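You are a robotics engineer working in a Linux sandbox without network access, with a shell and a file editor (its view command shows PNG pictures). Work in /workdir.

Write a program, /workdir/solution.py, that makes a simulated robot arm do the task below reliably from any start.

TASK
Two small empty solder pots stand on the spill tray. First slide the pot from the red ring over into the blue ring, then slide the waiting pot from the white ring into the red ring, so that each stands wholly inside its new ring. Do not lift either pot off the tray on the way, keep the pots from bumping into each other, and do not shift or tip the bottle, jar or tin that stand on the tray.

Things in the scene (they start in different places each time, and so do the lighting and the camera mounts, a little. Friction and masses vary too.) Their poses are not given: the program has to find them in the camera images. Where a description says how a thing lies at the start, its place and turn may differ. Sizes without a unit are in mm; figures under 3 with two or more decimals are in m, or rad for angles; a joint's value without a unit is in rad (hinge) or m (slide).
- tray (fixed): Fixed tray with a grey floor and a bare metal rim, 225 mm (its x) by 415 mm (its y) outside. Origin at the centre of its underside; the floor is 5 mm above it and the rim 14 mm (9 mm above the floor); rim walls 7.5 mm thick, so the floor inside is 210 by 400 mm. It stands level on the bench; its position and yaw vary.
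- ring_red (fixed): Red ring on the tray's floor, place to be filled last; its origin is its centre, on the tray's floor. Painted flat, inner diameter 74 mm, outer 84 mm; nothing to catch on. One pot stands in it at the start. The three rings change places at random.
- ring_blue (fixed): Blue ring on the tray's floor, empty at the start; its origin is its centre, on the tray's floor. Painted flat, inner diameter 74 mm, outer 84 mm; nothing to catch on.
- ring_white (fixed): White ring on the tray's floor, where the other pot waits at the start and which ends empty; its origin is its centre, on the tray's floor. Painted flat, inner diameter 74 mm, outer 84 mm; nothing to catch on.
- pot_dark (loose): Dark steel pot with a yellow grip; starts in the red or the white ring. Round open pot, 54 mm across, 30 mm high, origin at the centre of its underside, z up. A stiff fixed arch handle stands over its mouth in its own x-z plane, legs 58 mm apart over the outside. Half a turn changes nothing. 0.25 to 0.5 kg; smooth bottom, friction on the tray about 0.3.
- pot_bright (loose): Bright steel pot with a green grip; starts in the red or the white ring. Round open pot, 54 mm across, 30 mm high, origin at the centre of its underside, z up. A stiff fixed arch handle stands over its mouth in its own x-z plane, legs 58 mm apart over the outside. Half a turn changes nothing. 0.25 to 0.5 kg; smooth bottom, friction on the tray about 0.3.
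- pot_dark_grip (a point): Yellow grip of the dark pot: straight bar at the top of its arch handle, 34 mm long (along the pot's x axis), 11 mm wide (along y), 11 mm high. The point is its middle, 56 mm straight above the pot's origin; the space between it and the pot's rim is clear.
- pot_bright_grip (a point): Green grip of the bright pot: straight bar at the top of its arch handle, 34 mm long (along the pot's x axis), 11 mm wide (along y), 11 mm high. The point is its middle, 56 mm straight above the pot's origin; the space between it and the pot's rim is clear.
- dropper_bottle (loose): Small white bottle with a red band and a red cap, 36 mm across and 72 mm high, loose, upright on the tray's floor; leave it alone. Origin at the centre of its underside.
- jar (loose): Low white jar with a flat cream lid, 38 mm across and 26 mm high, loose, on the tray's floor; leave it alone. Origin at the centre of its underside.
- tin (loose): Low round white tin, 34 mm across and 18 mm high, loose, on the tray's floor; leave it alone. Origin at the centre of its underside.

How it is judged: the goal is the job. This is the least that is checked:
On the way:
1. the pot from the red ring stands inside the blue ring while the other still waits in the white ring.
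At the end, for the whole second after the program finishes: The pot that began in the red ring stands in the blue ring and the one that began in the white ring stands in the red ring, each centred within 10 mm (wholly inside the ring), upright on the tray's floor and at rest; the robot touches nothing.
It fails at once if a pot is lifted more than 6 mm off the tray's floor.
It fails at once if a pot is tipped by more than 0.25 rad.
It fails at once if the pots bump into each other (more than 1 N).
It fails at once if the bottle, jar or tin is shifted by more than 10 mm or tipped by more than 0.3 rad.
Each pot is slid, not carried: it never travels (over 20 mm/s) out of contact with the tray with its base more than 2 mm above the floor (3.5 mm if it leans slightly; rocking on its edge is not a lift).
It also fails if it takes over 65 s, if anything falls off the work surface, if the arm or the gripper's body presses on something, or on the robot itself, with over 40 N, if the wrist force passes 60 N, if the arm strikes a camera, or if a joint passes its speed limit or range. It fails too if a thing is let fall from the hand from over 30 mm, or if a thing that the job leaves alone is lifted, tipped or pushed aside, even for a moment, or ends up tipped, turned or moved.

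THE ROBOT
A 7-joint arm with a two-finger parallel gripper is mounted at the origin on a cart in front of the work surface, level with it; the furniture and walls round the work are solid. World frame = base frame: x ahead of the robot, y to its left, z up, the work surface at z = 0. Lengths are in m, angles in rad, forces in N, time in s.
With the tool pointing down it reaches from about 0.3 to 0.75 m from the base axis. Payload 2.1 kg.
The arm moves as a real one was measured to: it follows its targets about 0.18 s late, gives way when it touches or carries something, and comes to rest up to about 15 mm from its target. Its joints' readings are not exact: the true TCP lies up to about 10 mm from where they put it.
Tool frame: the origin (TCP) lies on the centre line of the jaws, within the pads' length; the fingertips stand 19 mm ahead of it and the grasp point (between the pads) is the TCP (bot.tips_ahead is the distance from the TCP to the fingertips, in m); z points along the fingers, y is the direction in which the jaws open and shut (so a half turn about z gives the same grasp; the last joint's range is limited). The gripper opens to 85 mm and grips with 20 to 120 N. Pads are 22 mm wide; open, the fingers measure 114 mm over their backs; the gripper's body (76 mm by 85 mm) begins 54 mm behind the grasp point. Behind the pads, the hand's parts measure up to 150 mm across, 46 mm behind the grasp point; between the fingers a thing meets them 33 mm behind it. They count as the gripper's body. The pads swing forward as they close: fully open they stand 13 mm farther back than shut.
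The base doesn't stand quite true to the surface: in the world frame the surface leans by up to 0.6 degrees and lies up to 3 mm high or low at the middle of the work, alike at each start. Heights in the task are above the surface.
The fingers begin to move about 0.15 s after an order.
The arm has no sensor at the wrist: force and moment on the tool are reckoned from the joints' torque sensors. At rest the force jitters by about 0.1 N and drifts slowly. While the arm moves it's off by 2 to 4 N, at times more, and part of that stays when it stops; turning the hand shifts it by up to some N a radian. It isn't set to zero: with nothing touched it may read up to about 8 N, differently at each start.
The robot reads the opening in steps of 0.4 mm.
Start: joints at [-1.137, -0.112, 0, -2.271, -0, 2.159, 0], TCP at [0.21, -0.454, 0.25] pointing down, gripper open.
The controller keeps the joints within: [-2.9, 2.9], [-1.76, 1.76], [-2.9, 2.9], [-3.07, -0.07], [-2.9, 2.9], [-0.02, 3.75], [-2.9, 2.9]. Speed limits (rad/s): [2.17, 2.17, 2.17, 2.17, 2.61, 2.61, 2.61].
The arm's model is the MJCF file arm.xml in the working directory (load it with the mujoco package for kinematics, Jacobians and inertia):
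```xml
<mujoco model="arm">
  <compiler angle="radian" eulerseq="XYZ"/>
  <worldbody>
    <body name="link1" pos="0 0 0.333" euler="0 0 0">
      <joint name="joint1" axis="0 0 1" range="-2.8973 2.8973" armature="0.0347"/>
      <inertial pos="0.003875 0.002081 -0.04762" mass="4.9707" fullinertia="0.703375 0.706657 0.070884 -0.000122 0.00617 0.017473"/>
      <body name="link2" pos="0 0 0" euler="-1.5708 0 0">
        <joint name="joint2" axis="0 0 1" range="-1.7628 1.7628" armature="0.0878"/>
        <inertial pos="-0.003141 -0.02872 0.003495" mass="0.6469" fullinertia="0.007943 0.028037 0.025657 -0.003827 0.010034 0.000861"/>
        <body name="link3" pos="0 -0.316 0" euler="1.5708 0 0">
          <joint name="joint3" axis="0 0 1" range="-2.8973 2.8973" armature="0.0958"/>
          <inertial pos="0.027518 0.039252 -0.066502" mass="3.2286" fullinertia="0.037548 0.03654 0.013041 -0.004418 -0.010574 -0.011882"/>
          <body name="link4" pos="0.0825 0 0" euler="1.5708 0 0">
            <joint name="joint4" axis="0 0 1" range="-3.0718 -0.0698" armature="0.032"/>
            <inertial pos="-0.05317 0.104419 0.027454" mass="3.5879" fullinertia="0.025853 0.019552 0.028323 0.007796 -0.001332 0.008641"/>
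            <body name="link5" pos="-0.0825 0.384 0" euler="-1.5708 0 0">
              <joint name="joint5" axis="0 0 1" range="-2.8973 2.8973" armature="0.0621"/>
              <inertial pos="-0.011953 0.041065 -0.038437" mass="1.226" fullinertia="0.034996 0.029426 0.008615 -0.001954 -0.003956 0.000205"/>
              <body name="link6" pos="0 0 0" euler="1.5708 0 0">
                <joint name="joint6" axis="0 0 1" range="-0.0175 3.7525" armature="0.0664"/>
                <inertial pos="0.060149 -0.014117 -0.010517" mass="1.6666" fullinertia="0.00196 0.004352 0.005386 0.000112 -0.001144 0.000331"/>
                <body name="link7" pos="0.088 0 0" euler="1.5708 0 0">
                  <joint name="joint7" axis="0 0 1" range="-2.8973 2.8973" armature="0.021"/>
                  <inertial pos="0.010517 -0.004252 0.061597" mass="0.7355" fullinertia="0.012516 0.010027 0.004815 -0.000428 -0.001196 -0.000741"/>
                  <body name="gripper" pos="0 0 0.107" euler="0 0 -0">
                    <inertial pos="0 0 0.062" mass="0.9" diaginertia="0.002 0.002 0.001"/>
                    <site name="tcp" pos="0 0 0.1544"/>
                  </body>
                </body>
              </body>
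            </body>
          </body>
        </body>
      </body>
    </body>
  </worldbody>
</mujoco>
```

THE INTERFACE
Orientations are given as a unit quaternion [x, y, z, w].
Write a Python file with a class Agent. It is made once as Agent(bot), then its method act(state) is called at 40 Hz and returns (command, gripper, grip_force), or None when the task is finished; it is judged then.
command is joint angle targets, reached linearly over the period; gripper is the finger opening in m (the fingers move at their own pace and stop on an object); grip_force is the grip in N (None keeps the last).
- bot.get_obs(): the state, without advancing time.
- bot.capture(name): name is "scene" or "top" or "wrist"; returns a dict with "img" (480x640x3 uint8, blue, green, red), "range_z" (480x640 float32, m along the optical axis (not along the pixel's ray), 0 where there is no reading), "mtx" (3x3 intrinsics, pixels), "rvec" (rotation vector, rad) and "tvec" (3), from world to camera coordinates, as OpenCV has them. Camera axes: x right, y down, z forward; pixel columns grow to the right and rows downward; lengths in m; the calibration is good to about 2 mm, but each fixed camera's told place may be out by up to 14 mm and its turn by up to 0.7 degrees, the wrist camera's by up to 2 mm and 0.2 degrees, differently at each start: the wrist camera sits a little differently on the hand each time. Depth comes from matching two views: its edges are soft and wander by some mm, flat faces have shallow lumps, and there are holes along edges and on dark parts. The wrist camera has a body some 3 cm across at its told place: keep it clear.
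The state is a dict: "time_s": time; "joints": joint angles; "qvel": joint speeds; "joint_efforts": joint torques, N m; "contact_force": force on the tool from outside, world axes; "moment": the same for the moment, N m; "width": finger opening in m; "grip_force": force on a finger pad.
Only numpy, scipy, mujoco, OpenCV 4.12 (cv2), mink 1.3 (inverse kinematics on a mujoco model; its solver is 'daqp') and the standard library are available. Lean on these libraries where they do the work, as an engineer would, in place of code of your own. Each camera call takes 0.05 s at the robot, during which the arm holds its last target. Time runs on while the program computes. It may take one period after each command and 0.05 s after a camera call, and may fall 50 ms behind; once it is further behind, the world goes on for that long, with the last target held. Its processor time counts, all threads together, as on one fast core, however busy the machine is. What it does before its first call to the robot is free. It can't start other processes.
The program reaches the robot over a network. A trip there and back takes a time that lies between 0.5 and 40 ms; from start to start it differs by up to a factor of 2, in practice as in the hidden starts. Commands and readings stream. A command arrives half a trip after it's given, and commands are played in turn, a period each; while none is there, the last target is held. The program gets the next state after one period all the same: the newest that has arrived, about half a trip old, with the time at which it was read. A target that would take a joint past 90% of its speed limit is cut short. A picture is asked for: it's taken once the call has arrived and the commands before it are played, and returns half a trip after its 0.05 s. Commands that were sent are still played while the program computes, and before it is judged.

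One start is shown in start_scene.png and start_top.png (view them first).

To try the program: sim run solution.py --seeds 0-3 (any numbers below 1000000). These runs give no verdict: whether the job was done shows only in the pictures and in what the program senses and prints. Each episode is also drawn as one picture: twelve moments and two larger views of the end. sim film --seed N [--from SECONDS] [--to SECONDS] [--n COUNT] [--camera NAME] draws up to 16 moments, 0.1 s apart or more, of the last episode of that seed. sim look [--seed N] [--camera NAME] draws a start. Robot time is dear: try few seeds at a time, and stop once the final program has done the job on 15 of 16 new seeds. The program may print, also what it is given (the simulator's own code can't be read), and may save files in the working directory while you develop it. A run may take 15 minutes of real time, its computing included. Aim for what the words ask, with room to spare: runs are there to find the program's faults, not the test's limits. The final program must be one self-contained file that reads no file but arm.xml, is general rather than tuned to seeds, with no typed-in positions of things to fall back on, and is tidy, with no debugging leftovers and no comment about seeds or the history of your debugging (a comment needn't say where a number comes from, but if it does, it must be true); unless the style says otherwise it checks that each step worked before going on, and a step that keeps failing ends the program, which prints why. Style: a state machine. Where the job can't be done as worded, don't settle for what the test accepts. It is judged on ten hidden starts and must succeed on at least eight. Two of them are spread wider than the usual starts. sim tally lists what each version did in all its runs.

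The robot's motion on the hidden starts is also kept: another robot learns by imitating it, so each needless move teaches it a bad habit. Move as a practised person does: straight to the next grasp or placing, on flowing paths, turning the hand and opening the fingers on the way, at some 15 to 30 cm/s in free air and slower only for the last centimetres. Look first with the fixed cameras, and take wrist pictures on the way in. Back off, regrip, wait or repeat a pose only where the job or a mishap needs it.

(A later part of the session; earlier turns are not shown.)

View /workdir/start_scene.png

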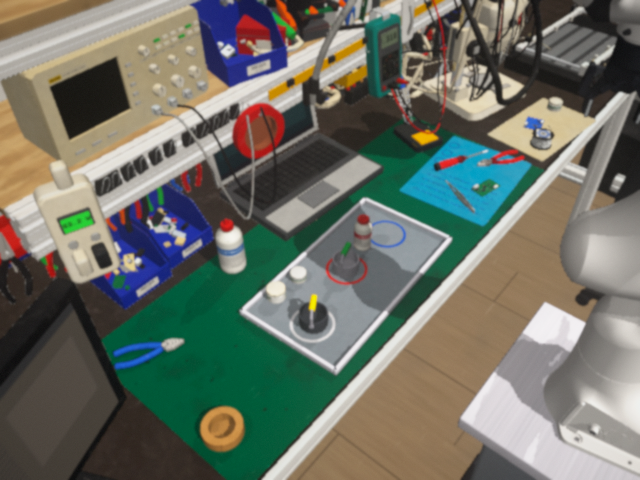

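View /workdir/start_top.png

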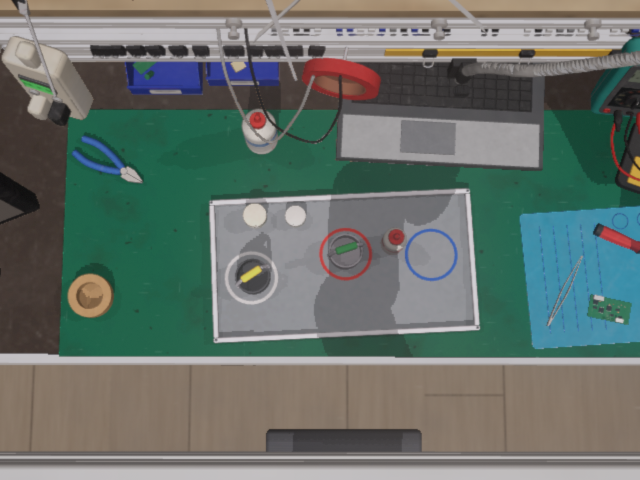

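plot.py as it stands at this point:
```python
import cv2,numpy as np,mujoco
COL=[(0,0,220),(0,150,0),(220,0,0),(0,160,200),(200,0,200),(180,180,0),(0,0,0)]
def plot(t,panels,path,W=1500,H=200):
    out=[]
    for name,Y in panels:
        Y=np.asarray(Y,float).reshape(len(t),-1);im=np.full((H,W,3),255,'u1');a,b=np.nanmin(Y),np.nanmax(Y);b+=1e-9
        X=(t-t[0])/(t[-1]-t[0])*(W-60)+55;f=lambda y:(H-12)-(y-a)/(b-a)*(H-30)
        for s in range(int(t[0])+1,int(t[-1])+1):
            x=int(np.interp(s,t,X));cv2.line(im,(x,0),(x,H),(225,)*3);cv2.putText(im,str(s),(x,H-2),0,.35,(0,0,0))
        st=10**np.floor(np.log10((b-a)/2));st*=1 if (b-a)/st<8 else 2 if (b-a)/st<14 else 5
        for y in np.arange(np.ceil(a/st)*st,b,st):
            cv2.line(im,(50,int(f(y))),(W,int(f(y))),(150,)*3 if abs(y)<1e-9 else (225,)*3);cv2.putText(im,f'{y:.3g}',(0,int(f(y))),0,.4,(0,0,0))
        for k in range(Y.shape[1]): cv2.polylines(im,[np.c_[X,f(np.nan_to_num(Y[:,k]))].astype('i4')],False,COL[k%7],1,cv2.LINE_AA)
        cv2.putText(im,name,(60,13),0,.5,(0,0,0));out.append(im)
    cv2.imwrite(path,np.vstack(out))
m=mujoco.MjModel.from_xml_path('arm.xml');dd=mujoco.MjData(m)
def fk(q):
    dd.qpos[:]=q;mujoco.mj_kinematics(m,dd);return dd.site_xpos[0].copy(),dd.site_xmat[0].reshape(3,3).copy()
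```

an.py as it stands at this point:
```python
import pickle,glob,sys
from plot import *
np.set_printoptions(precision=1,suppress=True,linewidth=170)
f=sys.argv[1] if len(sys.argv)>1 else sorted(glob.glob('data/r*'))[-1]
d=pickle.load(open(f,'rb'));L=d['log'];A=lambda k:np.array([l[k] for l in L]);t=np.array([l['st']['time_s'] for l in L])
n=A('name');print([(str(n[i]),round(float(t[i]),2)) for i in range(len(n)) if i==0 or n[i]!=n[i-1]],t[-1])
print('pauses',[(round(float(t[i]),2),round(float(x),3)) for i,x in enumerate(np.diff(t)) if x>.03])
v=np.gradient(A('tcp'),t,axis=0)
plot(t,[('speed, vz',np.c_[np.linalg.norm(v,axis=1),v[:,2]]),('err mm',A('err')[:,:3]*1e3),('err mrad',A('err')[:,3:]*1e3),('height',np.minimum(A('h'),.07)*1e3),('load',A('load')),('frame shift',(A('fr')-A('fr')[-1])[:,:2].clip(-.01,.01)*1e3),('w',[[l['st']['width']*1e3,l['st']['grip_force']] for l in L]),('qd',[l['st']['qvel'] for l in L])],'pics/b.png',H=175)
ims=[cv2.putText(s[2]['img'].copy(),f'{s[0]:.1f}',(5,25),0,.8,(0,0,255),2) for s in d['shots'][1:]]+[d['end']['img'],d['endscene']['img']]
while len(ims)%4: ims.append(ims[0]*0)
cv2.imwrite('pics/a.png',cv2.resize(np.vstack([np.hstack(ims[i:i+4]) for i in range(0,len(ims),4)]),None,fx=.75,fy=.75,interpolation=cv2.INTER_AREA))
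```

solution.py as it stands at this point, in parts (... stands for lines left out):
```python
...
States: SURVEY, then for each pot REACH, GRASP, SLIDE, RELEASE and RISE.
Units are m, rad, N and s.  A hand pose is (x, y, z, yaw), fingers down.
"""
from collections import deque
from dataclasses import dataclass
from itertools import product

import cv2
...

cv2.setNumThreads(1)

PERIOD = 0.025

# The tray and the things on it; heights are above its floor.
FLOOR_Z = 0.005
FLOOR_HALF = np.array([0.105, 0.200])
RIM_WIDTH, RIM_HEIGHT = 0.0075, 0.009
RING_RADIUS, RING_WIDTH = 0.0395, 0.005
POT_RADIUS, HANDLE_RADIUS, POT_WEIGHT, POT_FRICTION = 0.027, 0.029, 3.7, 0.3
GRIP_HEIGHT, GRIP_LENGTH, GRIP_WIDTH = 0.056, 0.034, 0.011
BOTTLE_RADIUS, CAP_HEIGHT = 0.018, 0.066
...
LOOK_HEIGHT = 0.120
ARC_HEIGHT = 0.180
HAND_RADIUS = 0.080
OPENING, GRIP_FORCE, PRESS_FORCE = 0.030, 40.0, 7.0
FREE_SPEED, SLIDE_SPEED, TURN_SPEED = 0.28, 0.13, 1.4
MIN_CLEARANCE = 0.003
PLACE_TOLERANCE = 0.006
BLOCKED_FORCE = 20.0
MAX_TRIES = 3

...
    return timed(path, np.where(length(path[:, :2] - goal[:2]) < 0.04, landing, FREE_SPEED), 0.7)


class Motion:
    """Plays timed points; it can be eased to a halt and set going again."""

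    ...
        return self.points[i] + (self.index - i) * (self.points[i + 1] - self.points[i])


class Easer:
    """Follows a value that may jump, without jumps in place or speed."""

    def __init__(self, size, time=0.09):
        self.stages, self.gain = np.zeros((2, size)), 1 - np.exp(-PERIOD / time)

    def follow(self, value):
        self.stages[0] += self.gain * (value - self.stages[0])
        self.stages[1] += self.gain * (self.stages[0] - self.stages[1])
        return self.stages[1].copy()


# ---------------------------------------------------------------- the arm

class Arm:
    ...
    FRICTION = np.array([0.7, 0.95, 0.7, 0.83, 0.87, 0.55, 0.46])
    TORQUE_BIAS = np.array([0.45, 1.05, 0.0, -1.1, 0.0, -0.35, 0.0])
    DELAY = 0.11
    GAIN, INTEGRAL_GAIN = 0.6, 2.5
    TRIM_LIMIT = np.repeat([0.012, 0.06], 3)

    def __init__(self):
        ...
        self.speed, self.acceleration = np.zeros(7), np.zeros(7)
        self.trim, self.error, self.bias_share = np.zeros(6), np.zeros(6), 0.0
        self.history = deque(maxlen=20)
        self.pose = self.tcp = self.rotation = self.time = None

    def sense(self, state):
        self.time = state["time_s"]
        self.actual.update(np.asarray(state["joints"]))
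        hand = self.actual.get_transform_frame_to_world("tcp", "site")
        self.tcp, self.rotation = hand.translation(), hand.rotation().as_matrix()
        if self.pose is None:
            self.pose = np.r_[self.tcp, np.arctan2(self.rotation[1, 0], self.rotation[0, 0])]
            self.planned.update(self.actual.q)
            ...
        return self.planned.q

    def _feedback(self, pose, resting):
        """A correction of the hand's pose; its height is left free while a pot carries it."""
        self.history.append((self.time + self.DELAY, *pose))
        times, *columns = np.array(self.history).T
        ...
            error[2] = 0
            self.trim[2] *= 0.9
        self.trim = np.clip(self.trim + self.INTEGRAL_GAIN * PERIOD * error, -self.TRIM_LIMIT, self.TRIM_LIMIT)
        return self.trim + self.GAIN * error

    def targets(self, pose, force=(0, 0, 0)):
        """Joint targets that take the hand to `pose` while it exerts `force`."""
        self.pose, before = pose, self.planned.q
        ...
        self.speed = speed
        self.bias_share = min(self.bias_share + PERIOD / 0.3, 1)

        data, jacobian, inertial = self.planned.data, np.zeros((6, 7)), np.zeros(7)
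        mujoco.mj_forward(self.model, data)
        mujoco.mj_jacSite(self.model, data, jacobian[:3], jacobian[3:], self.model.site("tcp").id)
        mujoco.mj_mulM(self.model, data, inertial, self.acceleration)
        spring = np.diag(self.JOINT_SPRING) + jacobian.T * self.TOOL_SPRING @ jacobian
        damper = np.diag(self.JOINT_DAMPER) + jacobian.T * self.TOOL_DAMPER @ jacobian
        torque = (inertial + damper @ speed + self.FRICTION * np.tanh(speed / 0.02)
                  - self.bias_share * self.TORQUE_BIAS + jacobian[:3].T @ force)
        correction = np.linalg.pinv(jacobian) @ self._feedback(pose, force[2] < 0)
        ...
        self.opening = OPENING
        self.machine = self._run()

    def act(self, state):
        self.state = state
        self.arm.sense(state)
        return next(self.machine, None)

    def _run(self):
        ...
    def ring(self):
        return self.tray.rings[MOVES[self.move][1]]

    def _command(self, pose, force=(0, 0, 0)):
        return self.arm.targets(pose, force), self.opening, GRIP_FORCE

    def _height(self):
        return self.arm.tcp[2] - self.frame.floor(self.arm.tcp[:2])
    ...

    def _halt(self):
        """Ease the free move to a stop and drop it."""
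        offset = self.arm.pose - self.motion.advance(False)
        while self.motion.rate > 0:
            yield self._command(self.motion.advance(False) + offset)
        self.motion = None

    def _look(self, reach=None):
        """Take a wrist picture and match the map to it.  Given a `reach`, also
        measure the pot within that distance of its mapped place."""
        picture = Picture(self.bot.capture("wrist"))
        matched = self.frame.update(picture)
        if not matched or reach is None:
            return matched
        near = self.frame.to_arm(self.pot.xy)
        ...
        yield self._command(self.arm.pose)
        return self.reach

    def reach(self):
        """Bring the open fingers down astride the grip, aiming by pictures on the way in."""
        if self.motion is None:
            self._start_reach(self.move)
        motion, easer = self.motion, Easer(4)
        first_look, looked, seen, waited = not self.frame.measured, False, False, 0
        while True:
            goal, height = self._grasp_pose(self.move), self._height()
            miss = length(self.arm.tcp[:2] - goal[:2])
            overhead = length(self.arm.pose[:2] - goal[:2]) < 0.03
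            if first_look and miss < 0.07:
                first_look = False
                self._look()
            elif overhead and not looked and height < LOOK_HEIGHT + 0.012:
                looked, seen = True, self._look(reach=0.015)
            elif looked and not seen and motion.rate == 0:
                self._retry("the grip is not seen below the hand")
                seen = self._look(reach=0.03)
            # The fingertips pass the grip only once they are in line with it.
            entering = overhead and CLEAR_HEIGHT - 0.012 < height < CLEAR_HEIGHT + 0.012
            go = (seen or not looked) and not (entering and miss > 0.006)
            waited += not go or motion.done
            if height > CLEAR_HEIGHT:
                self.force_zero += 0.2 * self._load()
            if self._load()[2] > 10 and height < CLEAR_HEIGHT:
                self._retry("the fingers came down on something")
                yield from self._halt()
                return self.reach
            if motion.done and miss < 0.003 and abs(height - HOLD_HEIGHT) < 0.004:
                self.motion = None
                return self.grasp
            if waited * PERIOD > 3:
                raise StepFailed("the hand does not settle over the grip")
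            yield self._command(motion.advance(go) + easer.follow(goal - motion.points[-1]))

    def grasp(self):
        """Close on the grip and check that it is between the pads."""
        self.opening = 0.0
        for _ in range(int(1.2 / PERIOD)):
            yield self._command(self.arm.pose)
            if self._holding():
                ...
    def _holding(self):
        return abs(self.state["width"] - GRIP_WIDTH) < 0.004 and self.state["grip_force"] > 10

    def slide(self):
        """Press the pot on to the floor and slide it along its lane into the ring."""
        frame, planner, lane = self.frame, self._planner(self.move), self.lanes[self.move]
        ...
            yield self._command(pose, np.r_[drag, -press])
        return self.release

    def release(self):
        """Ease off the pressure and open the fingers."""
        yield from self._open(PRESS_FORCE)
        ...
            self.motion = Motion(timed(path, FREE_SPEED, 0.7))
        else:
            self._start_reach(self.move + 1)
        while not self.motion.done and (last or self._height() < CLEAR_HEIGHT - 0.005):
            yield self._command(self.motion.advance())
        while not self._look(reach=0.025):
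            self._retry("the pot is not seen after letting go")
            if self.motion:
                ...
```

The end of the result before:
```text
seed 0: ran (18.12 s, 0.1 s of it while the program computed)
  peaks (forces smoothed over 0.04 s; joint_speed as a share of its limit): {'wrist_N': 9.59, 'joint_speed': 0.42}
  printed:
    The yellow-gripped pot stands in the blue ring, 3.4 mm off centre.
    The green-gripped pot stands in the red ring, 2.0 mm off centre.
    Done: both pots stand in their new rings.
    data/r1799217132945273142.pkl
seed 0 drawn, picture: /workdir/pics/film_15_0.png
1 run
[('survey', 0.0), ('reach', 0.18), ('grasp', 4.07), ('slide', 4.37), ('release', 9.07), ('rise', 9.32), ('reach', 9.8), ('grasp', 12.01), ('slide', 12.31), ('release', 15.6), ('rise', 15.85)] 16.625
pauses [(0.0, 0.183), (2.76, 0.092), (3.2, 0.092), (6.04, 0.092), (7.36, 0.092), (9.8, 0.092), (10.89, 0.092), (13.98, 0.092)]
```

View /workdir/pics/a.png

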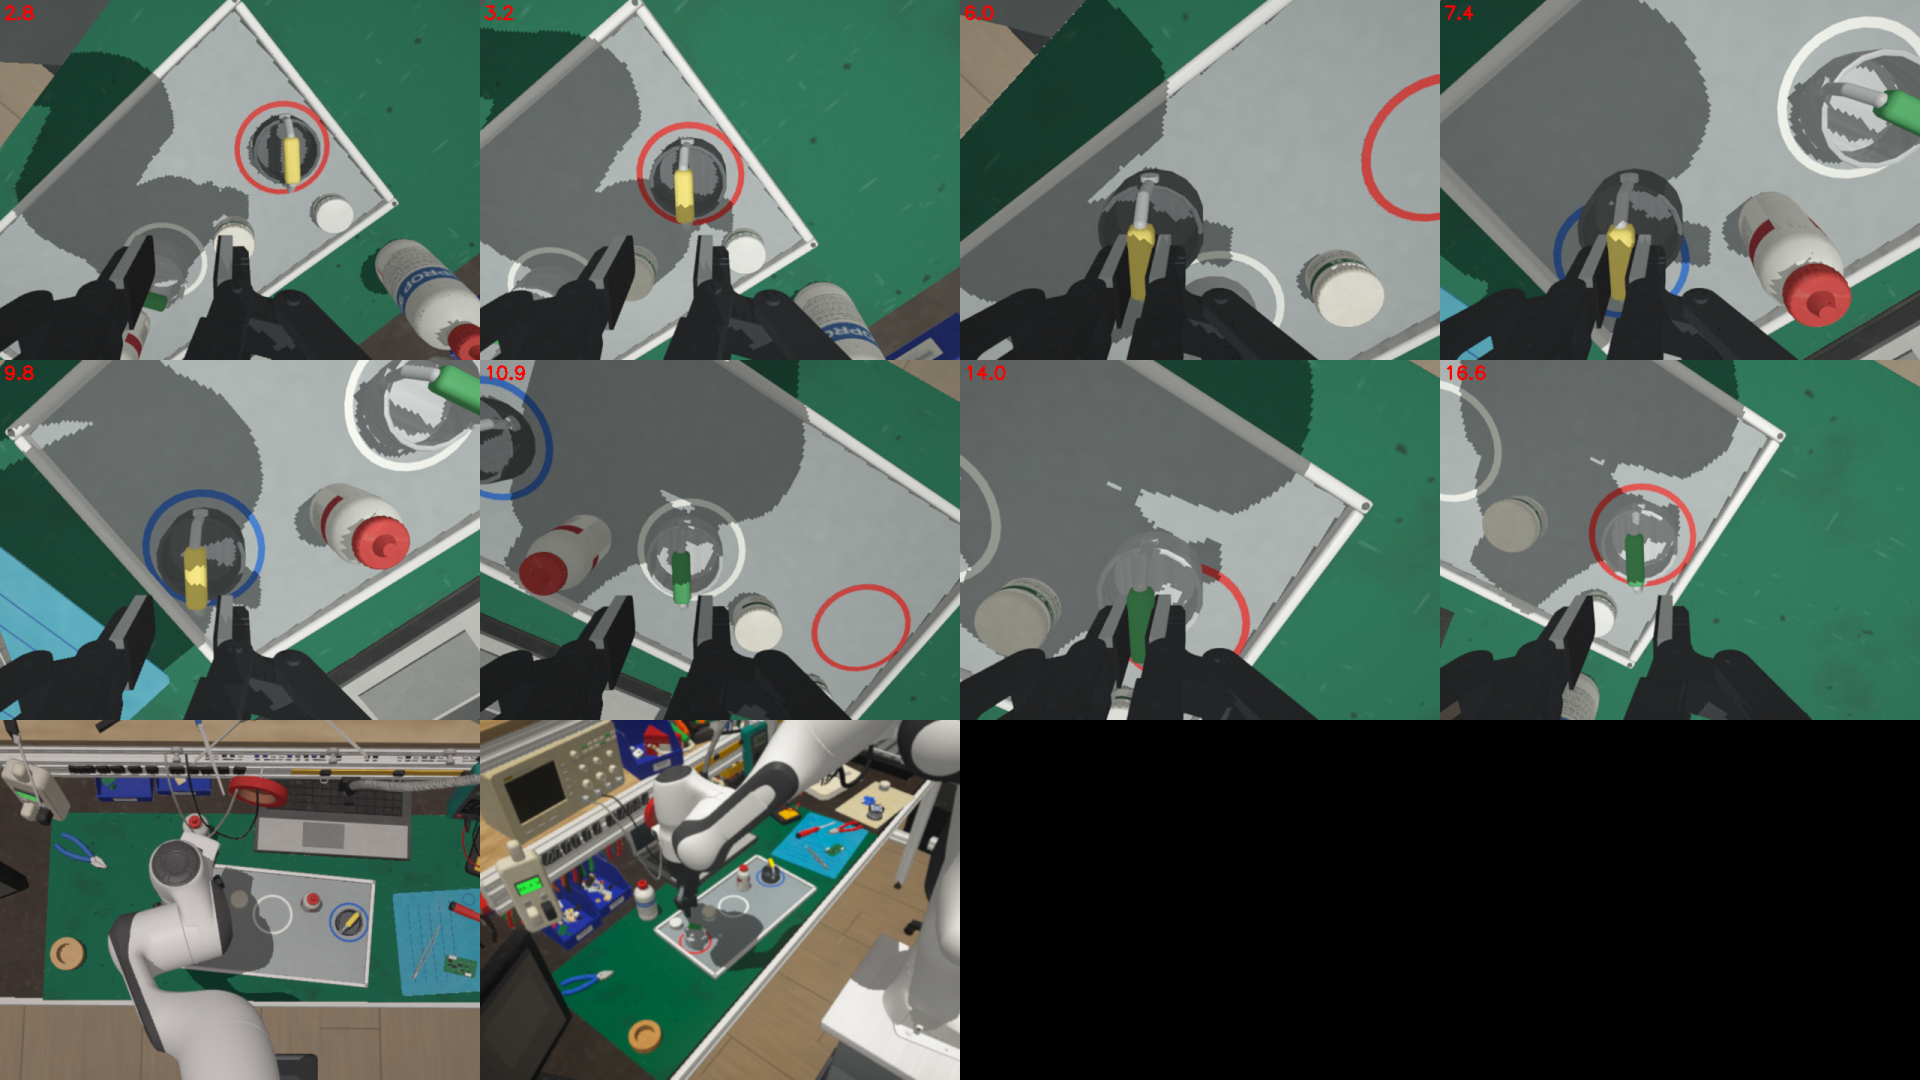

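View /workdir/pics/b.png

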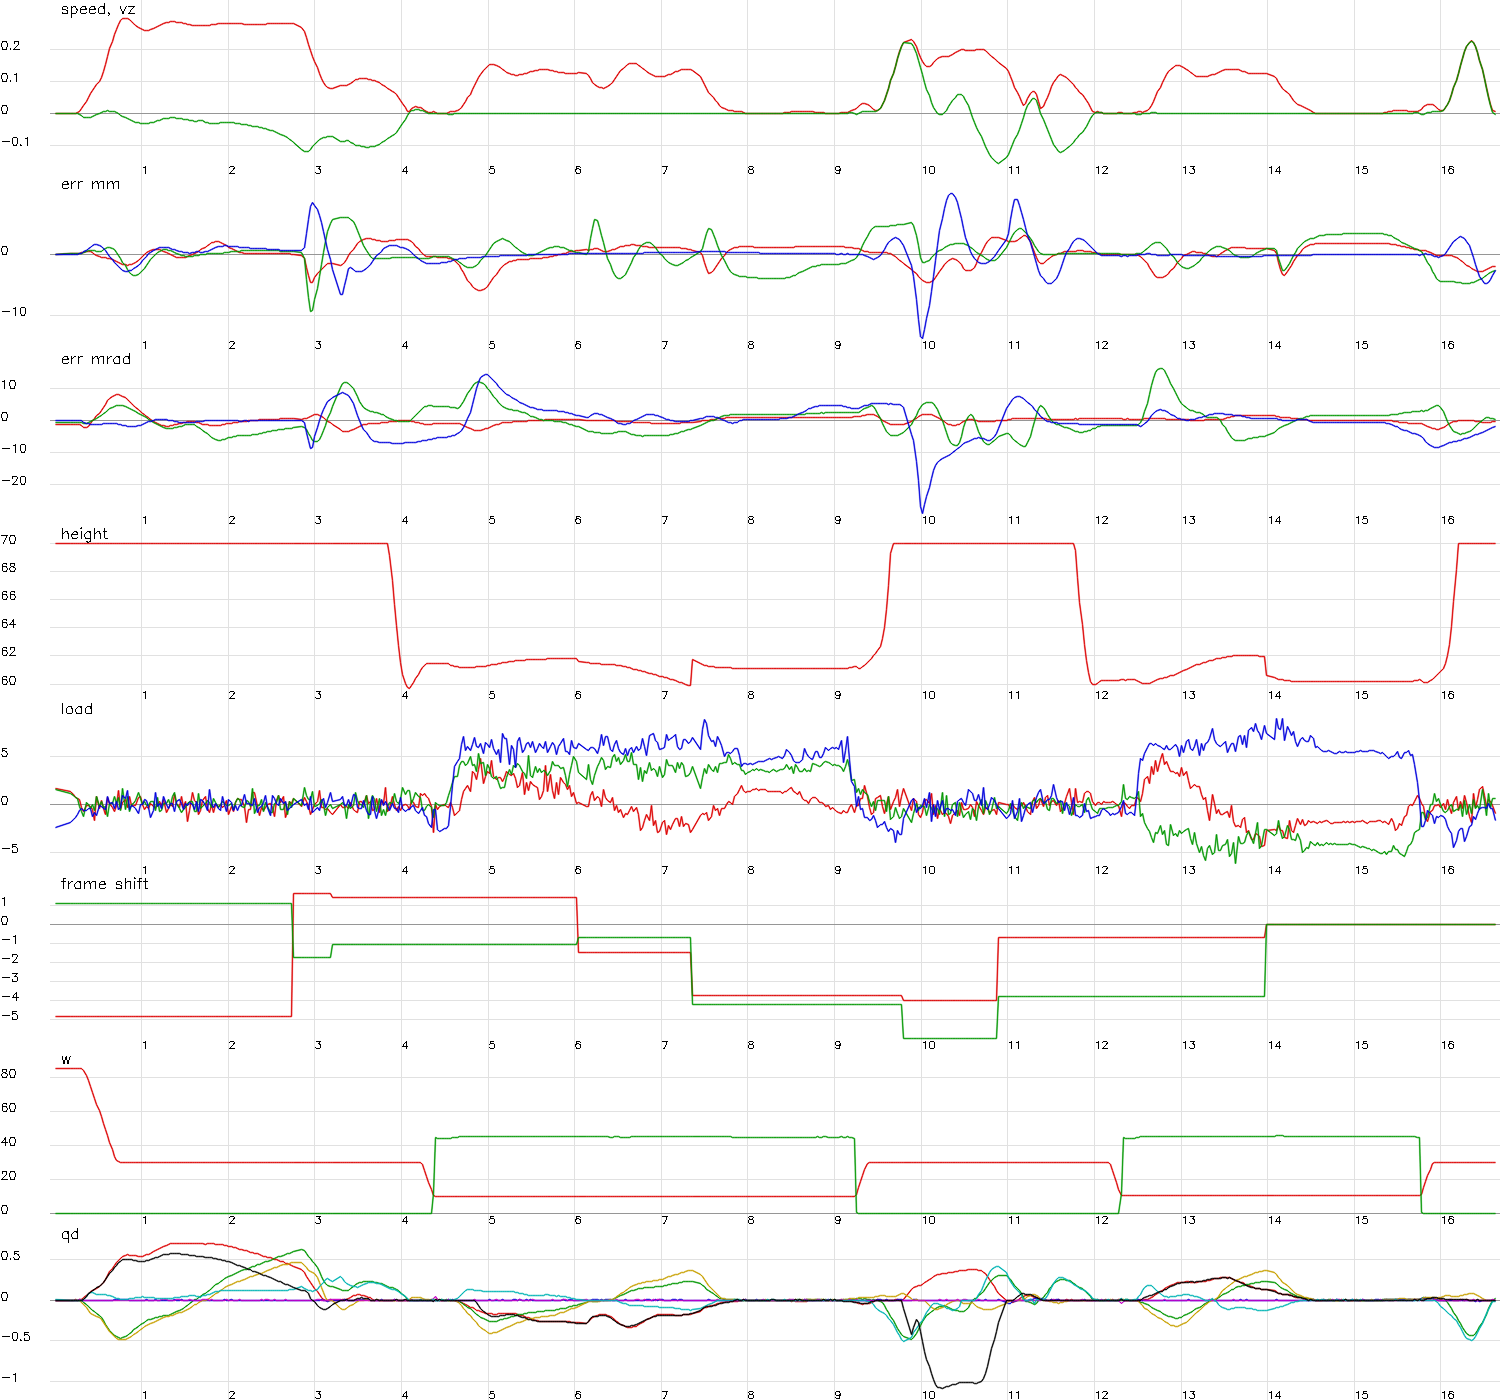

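```bash
cd /workdir; cat > ed.py <<'E'
s=open('solution.py').read()
def rep(a,b,n=1):
    global s
    assert s.count(a)>=1,a
    s=s.replace(a,b)
def between(a,b,new):
    global s
    i=s.index(a);j=s.index(b,i) if b else len(s);s=s[:i]+new+s[j:]
rep("POT_RADIUS, HANDLE_RADIUS, POT_WEIGHT, POT_FRICTION = 0.027, 0.029, 3.7, 0.3","POT_RADIUS, HANDLE_RADIUS = 0.027, 0.029")
rep("OPENING, GRIP_FORCE, PRESS_FORCE = 0.030, 40.0, 7.0\n","OPENING, GRIP_FORCE = 0.030, 40.0\nPRESS_FORCE, DRAG_FORCE = 7.0, 3.7      # on to the floor; first guess at the pot's friction\n")
rep("MIN_CLEARANCE = 0.003\n","MIN_CLEARANCE = 0.003\nDRIFT = 0.025               # error of the joint readings for each metre moved\n")
between("class Motion:","class Easer",'''def look_points(points, gaps):
    """Where to take pictures on a slide: before drift uses up the gap, and near the end."""
    s = arc_length(points)
    looks, last = [], 0.0
    for i in np.nonzero(s < s[-1] - 0.07)[0]:
        ahead = np.searchsorted(s, s[i] + 0.04)
        if s[i] - last > 0.05 and DRIFT * (s[ahead] - last) > min(gaps[ahead] / 3, 0.005):
            looks.append(i)
            last = s[i]
    return looks + [np.searchsorted(s, s[-1] - 0.03)]


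class Motion:
    """Plays timed points; it can be eased to a halt and set going again."""

    def __init__(self, points):
        self.points, self.index, self.rate = points, 0.0, 1.0

    @property
    def done(self):
        return self.index >= len(self.points) - 1

    def advance(self, dt, go=True):
        self.rate = np.clip(self.rate + (dt / 0.25 if go else -dt / 0.15), 0, 1)
        self.index = min(self.index + self.rate * dt / PERIOD, len(self.points) - 1)
        i = min(int(self.index), len(self.points) - 2)
        return self.points[i] + (self.index - i) * (self.points[i + 1] - self.points[i])


''')
between("    def follow(self, value):","# ------",'''    def follow(self, value):
        self.stages[0] += self.gain * (value - self.stages[0])
        self.stages[1] += self.gain * (self.stages[0] - self.stages[1])
        return self.stages[1].copy()


''')
rep("    GAIN, INTEGRAL_GAIN = 0.6, 2.5\n","    GAIN, INTEGRAL_GAIN, CREEP_GAIN = 0.3, 2.0, 3.0\n")
rep("""        self.pose = self.tcp = self.rotation = self.time = None
""","""        self.pose = self.tcp = self.rotation = self.time = None

    @property
    def dt(self):
        \"\"\"The time since the last command, which is longer after a picture.\"\"\"
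        since = self.time - (self.history[-1][0] - self.DELAY) if self.history else 0
        return np.clip(since, PERIOD, 5 * PERIOD)
""")
between("    def targets(self","        data, jacobian",'''    def targets(self, pose, force, pause):
        """Joint targets that take the hand to `pose` while it exerts `force`.

        If a `pause` will follow, for which they are held, they aim at its middle.
        """
        self.pose, before, dt = pose, self.planned.q, self.dt
        joints = self._solve(pose)
        speed = (joints - before) / dt
        self.acceleration += 0.5 * ((speed - self.speed) / dt - self.acceleration)
        self.speed = speed
        self.bias_share = min(self.bias_share + PERIOD / 0.3, 1)

''')
between("        torque = (inertial","# ------",'''        inverse = np.linalg.pinv(jacobian)
        error = self._feedback(pose, resting=force[2] < 0)
        wanted = speed + self.CREEP_GAIN * inverse @ error
        torque = (inertial + damper @ speed + self.FRICTION * np.tanh(wanted / 0.025)
                  - self.bias_share * self.TORQUE_BIAS + jacobian[:3].T @ force)
        return (joints + speed * pause / 2 + np.linalg.solve(spring, torque)
                + inverse @ (self.trim + self.GAIN * error))


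''')
rep('"""A correction of the hand\'s pose; its height is left free while a pot carries it."""','"""The pose error to act on; the height is left free while the hand rests on a pot."""')
rep("        return self.trim + self.GAIN * error\n\n    def targets","        return error\n\n    def targets")
rep("PERIOD = 0.025\n","PERIOD = 0.025\nPICTURE_PAUSE = 0.07\n")
rep('''    def _command(self, pose, force=(0, 0, 0)):
        return self.arm.targets(pose, force), self.opening, GRIP_FORCE
''','''    def _command(self, pose, force=(0, 0, 0), look=False):
        """The command for this period; `look` says that a picture will follow it."""
        return self.arm.targets(pose, force, PICTURE_PAUSE * look), self.opening, GRIP_FORCE
''')
rep('''    def act(self, state):
        self.state = state
        self.arm.sense(state)
        return next(self.machine, None)
''','''    def act(self, state):
        self._sense(state)
        return next(self.machine, None)
''')
rep('''    def _command(''','''    def _sense(self, state):
        self.state = state
        self.arm.sense(state)

    def _command(''')
rep('''        offset = self.arm.pose - self.motion.advance(False)
        while self.motion.rate > 0:
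            yield self._command(self.motion.advance(False) + offset)
''','''        offset = self.arm.pose - self.motion.advance(0)
        while self.motion.rate > 0:
            yield self._command(self.motion.advance(self.arm.dt, go=False) + offset)
''')
rep('''        matched = self.frame.update(picture)
''','''        self._sense(self.bot.get_obs())
        matched = self.frame.update(picture)
''')
between("    def reach(self):","    def grasp(",'''    def reach(self):
        """Bring the open fingers down astride the grip, aiming by pictures on the way in."""
        if self.motion is None:
            self._start_reach(self.move)
        motion, easer = self.motion, Easer(4)
        far_look_due, looked, seen, waited = not self.frame.measured, False, False, 0
        while waited * PERIOD < 3:
            goal, height = self._grasp_pose(self.move), self._height()
            miss = length(self.arm.tcp[:2] - goal[:2])
            if motion.done and miss < 0.003 and abs(height - HOLD_HEIGHT) < 0.004:
                self.motion = None
                return self.grasp
            if height > CLEAR_HEIGHT:
                self.force_zero += 0.2 * self._load()
            elif self._load()[2] > 10:
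                self._retry("the fingers came down on something")
                yield from self._halt()
                return self.reach

            # The fingertips go past the grip only once it is seen and they are in line with it.
            entering = looked and CLEAR_HEIGHT - 0.012 < height < CLEAR_HEIGHT + 0.010
            go = not (looked and not seen or entering and miss > 0.007)
            waited += not go or motion.done
            pose = motion.advance(self.arm.dt, go) + easer.follow(goal - motion.points[-1])
            descending = length(pose[:2] - goal[:2]) < 0.03 and pose[2] < self.arm.pose[2]
            far_look = far_look_due and miss < 0.09
            near_look = not looked and descending and pose[2] - goal[2] < LOOK_HEIGHT - HOLD_HEIGHT + 0.005
            yield self._command(pose, look=far_look or near_look)
            if near_look:
                far_look_due, looked, seen = False, True, self._look(reach=0.015)
            elif far_look:
                far_look_due = False
                self._look()
            elif looked and not seen and motion.rate == 0:
                self._retry("the grip is not seen below the hand")
                seen = self._look(reach=0.03)
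        raise StepFailed("the hand does not settle over the grip")

''')
between("    def slide(self):","    def release(",'''    def _timed_lane(self):
        """The lane from where the pot now is, timed, and the gap at each of its points."""
        planner, lane = self._planner(self.move), self.lanes[self.move]
        start = self.frame.to_map(self.arm.pose[:2] + self.hold)
        if length(start - lane[0]) > 0.008:
            lane = planner.plan(start, self.ring)
        s = arc_length(lane)
        lane = lane + np.outer(1 - smoothstep(s / min(0.06, s[-1])), start - lane[0])
        points = timed(lane, np.interp(planner.gaps(lane).min(0), [0.005, 0.018], [0.06, SLIDE_SPEED]), 0.3)
        return points, planner.gaps(points).min(0)

    def slide(self):
        """Press the pot on to the floor and slide it along its lane into the ring."""
        arm, frame = self.arm, self.frame
        points, gaps = self._timed_lane()
        looks, motion, easer = look_points(points, gaps), Motion(points), Easer(2, 0.1)
        first_frame, drag, began = copy(frame), DRAG_FORCE, arm.time
        while arm.time - began < len(points) * PERIOD + 1.5:
            self.pot.xy = frame.to_map(arm.tcp[:2] + self.hold)
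            if motion.done and length(self.pot.xy - self.ring) < 0.002:
                break
            if not self._holding():
                self._retry("the grip slipped from the fingers")
                yield from self._open()
                return self.reach
            if length(self._load()[:2]) > BLOCKED_FORCE or length(arm.error[:2]) > 0.015:
                yield from self._open()
                raise StepFailed("the pot is blocked")

            point = motion.advance(arm.dt)
            xy = first_frame.to_arm(point)
            xy += easer.follow(frame.to_arm(point) - xy) - self.hold
            wanted = (xy - arm.pose[:2]) / arm.dt + arm.CREEP_GAIN * arm.error[:2]
            heading = wanted / np.hypot(length(wanted), 0.005)
            drag = np.clip(drag + 600 * PERIOD * heading @ arm.error[:2], 1.5, 7)
            press = PRESS_FORCE * smoothstep((arm.time - began + PERIOD) / 0.1)
            # The pot sets the hand's height, so the planned height follows the measured one.
            z = arm.pose[2] + 0.04 * (arm.tcp[2] - arm.pose[2])
            look = bool(looks) and motion.index >= looks[0]
            yield self._command(np.r_[xy, z, arm.pose[3]], np.r_[drag * heading, -press], look)
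            if look:
                looks.pop(0)
                self._look()
        return self.release

''')
rep('''        while not self.motion.done and (last or self._height() < CLEAR_HEIGHT - 0.005):
            yield self._command(self.motion.advance())
''','''        look = False
        while not look:
            pose = self.motion.advance(self.arm.dt)
            look = self.motion.done or not last and self._height() > CLEAR_HEIGHT - 0.012
            yield self._command(pose, look=look)
''')
rep("from collections import deque\n","from collections import deque\nfrom copy import copy\n")
open('solution.py','w').write(s)
E
python ed.py
cat > loc.py <<'E'
import pickle,glob,sys,types
from plot import *
np.set_printoptions(precision=1,suppress=True,linewidth=170)
src=open('solution.py').read()+open('wrap.txt').read().replace("data/r{_tm.time_ns()}","/tmp/loc").replace("; print(f)","")
S=types.ModuleType('S');sys.modules['S']=S;exec(src,S.__dict__)
tops=[pickle.load(open(f,'rb'))['top'] for f in sorted(glob.glob('data/g*'))]
class Bot:
    def __init__(s,k):
        r=np.random.default_rng(k);s.r=r;s.top=tops[k%12]
        mm=s.m=mujoco.MjModel.from_xml_path('arm.xml');mm.opt.gravity[:]=0;mm.opt.timestep=1/480
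        mm.dof_frictionloss[:]=S.Arm.FRICTION*r.uniform(.8,1.2,7);mm.dof_damping[:]=S.Arm.JOINT_DAMPER;mm.dof_solimp[:,:2]=.99;mm.dof_solref[:,0]=.009;mm.dof_armature[:]+=.05
        s.d=mujoco.MjData(mm);s.d.qpos[:]=[-1.137,-.112,0,-2.271,0,2.159,0];s.c=s.d.qpos.copy();s.cf=s.c.copy();s.Q=[s.c.copy()]*int(r.integers(6,18));s.w=.085;s.W=[.085]*72;s.wc=.085;s.z0=None;s.mu=r.uniform(.24,.38);s.wt=r.uniform(2.5,5);s.F=np.zeros(3)
    def step(s,c,n):
        J=np.zeros((6,7));d=s.d
        for i in range(n):
            s.Q.append(s.c+(c-s.c)*(i+1)/n);s.cf+=(s.Q.pop(0)-s.cf)/480/.06;s.W.append(s.wc);s.w=max(.011,s.w+np.clip(s.W.pop(0)-s.w,-.14/480,.14/480))
            mujoco.mj_step1(s.m,d);mujoco.mj_jacSite(s.m,d,J[:3],J[3:],0);e=s.cf-d.qpos;p=d.site_xpos[0];v=J[:3]@d.qvel
            s.F[:]=0
            if s.w<.0111:
                if s.z0 is None: s.z0=p[2];s.a=p[:2].copy()
                N=max(0,s.wt+2e4*(s.z0-p[2])-100*v[2]);f=1e4*(s.a-p[:2]);nf=np.linalg.norm(f)
                if nf>s.mu*N: f*=s.mu*N/nf;s.a=p[:2]+f/1e4
                s.F[:]=*f,N-s.wt
            else: s.z0=None
            d.qfrc_applied[:]=J.T@(S.Arm.TOOL_SPRING*(J@e)-S.Arm.TOOL_DAMPER*(J@d.qvel))+S.Arm.JOINT_SPRING*e+S.Arm.TORQUE_BIAS*min(d.time/.6,1)+J[:3].T@s.F;mujoco.mj_step2(s.m,d)
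        s.c=c
    def get_obs(s): return dict(time_s=s.d.time,joints=s.d.qpos.copy(),qvel=s.d.qvel.copy(),contact_force=s.F.copy(),width=s.w,grip_force=40*(s.w<.0111))
    def capture(s,n): s.step(s.c,32);return s.top
def run(k):
    b=Bot(k)
    def upd(F,p): F.shift=F.shift+b.r.normal(0,.0015 if F.measured else .012,2);F.measured=True;return True
    S.TrayFrame.update=upd;S.find_pot=real
    a=S.Agent(b)
    while True:
        r=a.act(b.get_obs());S.find_pot=lambda p,c,near,z,reach:S.Pot(c,near,a.pot.yaw)
        if r is None: break
        b.wc=r[1];b.step(r[0],12)
    L=a.log;n=np.array([l['name'] for l in L]);E=np.array([l['err'] for l in L])*1e3;P=np.array([l['pose'][:2] for l in L]);T=np.gradient(P,axis=0);T/=np.linalg.norm(T,axis=1)[:,None]+1e-9
    T=np.roll(T,4,0);X=abs(T[:,0]*E[:,1]-T[:,1]*E[:,0])[n=='slide'];still=(np.linalg.norm(np.diff(P,axis=0),axis=1)<2e-5)
    return np.r_[b.d.time,X.max(),X.std(),abs(E[n=='slide',:2]).max(),abs(E[n=='reach',:3]).max(),E[n=='reach',:3].std(),(still&(n[1:]=='slide')).sum(),(still&(n[1:]=='reach')).sum()]
real=S.find_pot
if __name__=='__main__':
    if sys.argv[1]=='tune':
        S.print=lambda *a:None
        for g in eval(sys.argv[2]):
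            S.Arm.GAIN,S.Arm.INTEGRAL_GAIN,S.Arm.CREEP_GAIN,S.Arm.DELAY=g;print(g,np.mean([run(k) for k in range(5)],0).round(2).tolist(),flush=True)
    else: print(run(int(sys.argv[1])))
E
export OMP_NUM_THREADS=1 OPENBLAS_NUM_THREADS=1
python loc.py 1; python an.py /tmp/loc.pkl
python loc.py tune "[(.3,2,3,.11),(0,2,3,.11),(.6,2,3,.11)]" & python loc.py tune "[(.3,1,3,.11),(.3,3,3,.11),(.3,2,0,.11)]" & python loc.py tune "[(.3,2,1.5,.11),(.3,2,6,.11),(0,1,3,.11)]" & python loc.py tune "[(.3,2,3,.095),(.3,2,3,.125)]"; wait
```

View /workdir/pics/b.png

```text
Traceback (most recent call last):
  File "/workdir/loc.py", line 47, in <module>
    else: print(run(int(sys.argv[1])))
                ~~~^^^^^^^^^^^^^^^^^^
  File "/workdir/loc.py", line 35, in run
    r=a.act(b.get_obs());S.find_pot=lambda p,c,near,z,reach:S.Pot(c,near,a.pot.yaw)
  File "<string>", line 954, in act
  File "<string>", line 701, in act
  File "<string>", line 707, in _run
  File "<string>", line 834, in reach
  File "<string>", line 767, in _look
AttributeError: '_Bot' object has no attribute 'get_obs'
Traceback (most recent call last):
  File "/workdir/an.py", line 5, in <module>
    d=pickle.load(open(f,'rb'));L=d['log'];A=lambda k:np.array([l[k] for l in L]);t=np.array([l['st']['time_s'] for l in L])
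                  ~~~~^^^^^^^^
FileNotFoundError: [Errno 2] No such file or directory: '/tmp/loc.pkl'
Traceback (most recent call last):
  File "/workdir/loc.py", line 46, in <module>
    S.Arm.GAIN,S.Arm.INTEGRAL_GAIN,S.Arm.CREEP_GAIN,S.Arm.DELAY=g;print(g,np.mean([run(k) for k in range(5)],0).round(2).tolist(),flush=True)
                                                                                   ~~~^^^
  File "/workdir/loc.py", line 35, in run
    r=a.act(b.get_obs());S.find_pot=lambda p,c,near,z,reach:S.Pot(c,near,a.pot.yaw)
  File "<string>", line 954, in act
  File "<string>", line 701, in act
  File "<string>", line 707, in _run
  File "<string>", line 834, in reach
  File "<string>", line 767, in _look
AttributeError: '_Bot' object has no attribute 'get_obs'
Traceback (most recent call last):
  File "/workdir/loc.py", line 46, in <module>
    S.Arm.GAIN,S.Arm.INTEGRAL_GAIN,S.Arm.CREEP_GAIN,S.Arm.DELAY=g;print(g,np.mean([run(k) for k in range(5)],0).round(2).tolist(),flush=True)
                                                                                   ~~~^^^
  File "/workdir/loc.py", line 35, in run
    r=a.act(b.get_obs());S.find_pot=lambda p,c,near,z,reach:S.Pot(c,near,a.pot.yaw)
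  File "<string>", line 954, in act
  File "<string>", line 701, in act
  File "<string>", line 707, in _run
  File "<string>", line 834, in reach
  File "<string>", line 767, in _look
AttributeError: '_Bot' object has no attribute 'get_obs'
Traceback (most recent call last):
  File "/workdir/loc.py", line 46, in <module>
    S.Arm.GAIN,S.Arm.INTEGRAL_GAIN,S.Arm.CREEP_GAIN,S.Arm.DELAY=g;print(g,np.mean([run(k) for k in range(5)],0).round(2).tolist(),flush=True)
                                                                                   ~~~^^^
  File "/workdir/loc.py", line 35, in run
    r=a.act(b.get_obs());S.find_pot=lambda p,c,near,z,reach:S.Pot(c,near,a.pot.yaw)
  File "<string>", line 954, in act
  File "<string>", line 701, in act
  File "<string>", line 707, in _run
  File "<string>", line 834, in reach
  File "<string>", line 767, in _look
AttributeError: '_Bot' object has no attribute 'get_obs'
Traceback (most recent call last):
  File "/workdir/loc.py", line 46, in <module>
    S.Arm.GAIN,S.Arm.INTEGRAL_GAIN,S.Arm.CREEP_GAIN,S.Arm.DELAY=g;print(g,np.mean([run(k) for k in range(5)],0).round(2).tolist(),flush=True)
                                                                                   ~~~^^^
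  File "/workdir/loc.py", line 35, in run
    r=a.act(b.get_obs());S.find_pot=lambda p,c,near,z,reach:S.Pot(c,near,a.pot.yaw)
  File "<string>", line 954, in act
  File "<string>", line 701, in act
  File "<string>", line 707, in _run
  File "<string>", line 834, in reach
  File "<string>", line 767, in _look
AttributeError: '_Bot' object has no attribute 'get_obs'
```

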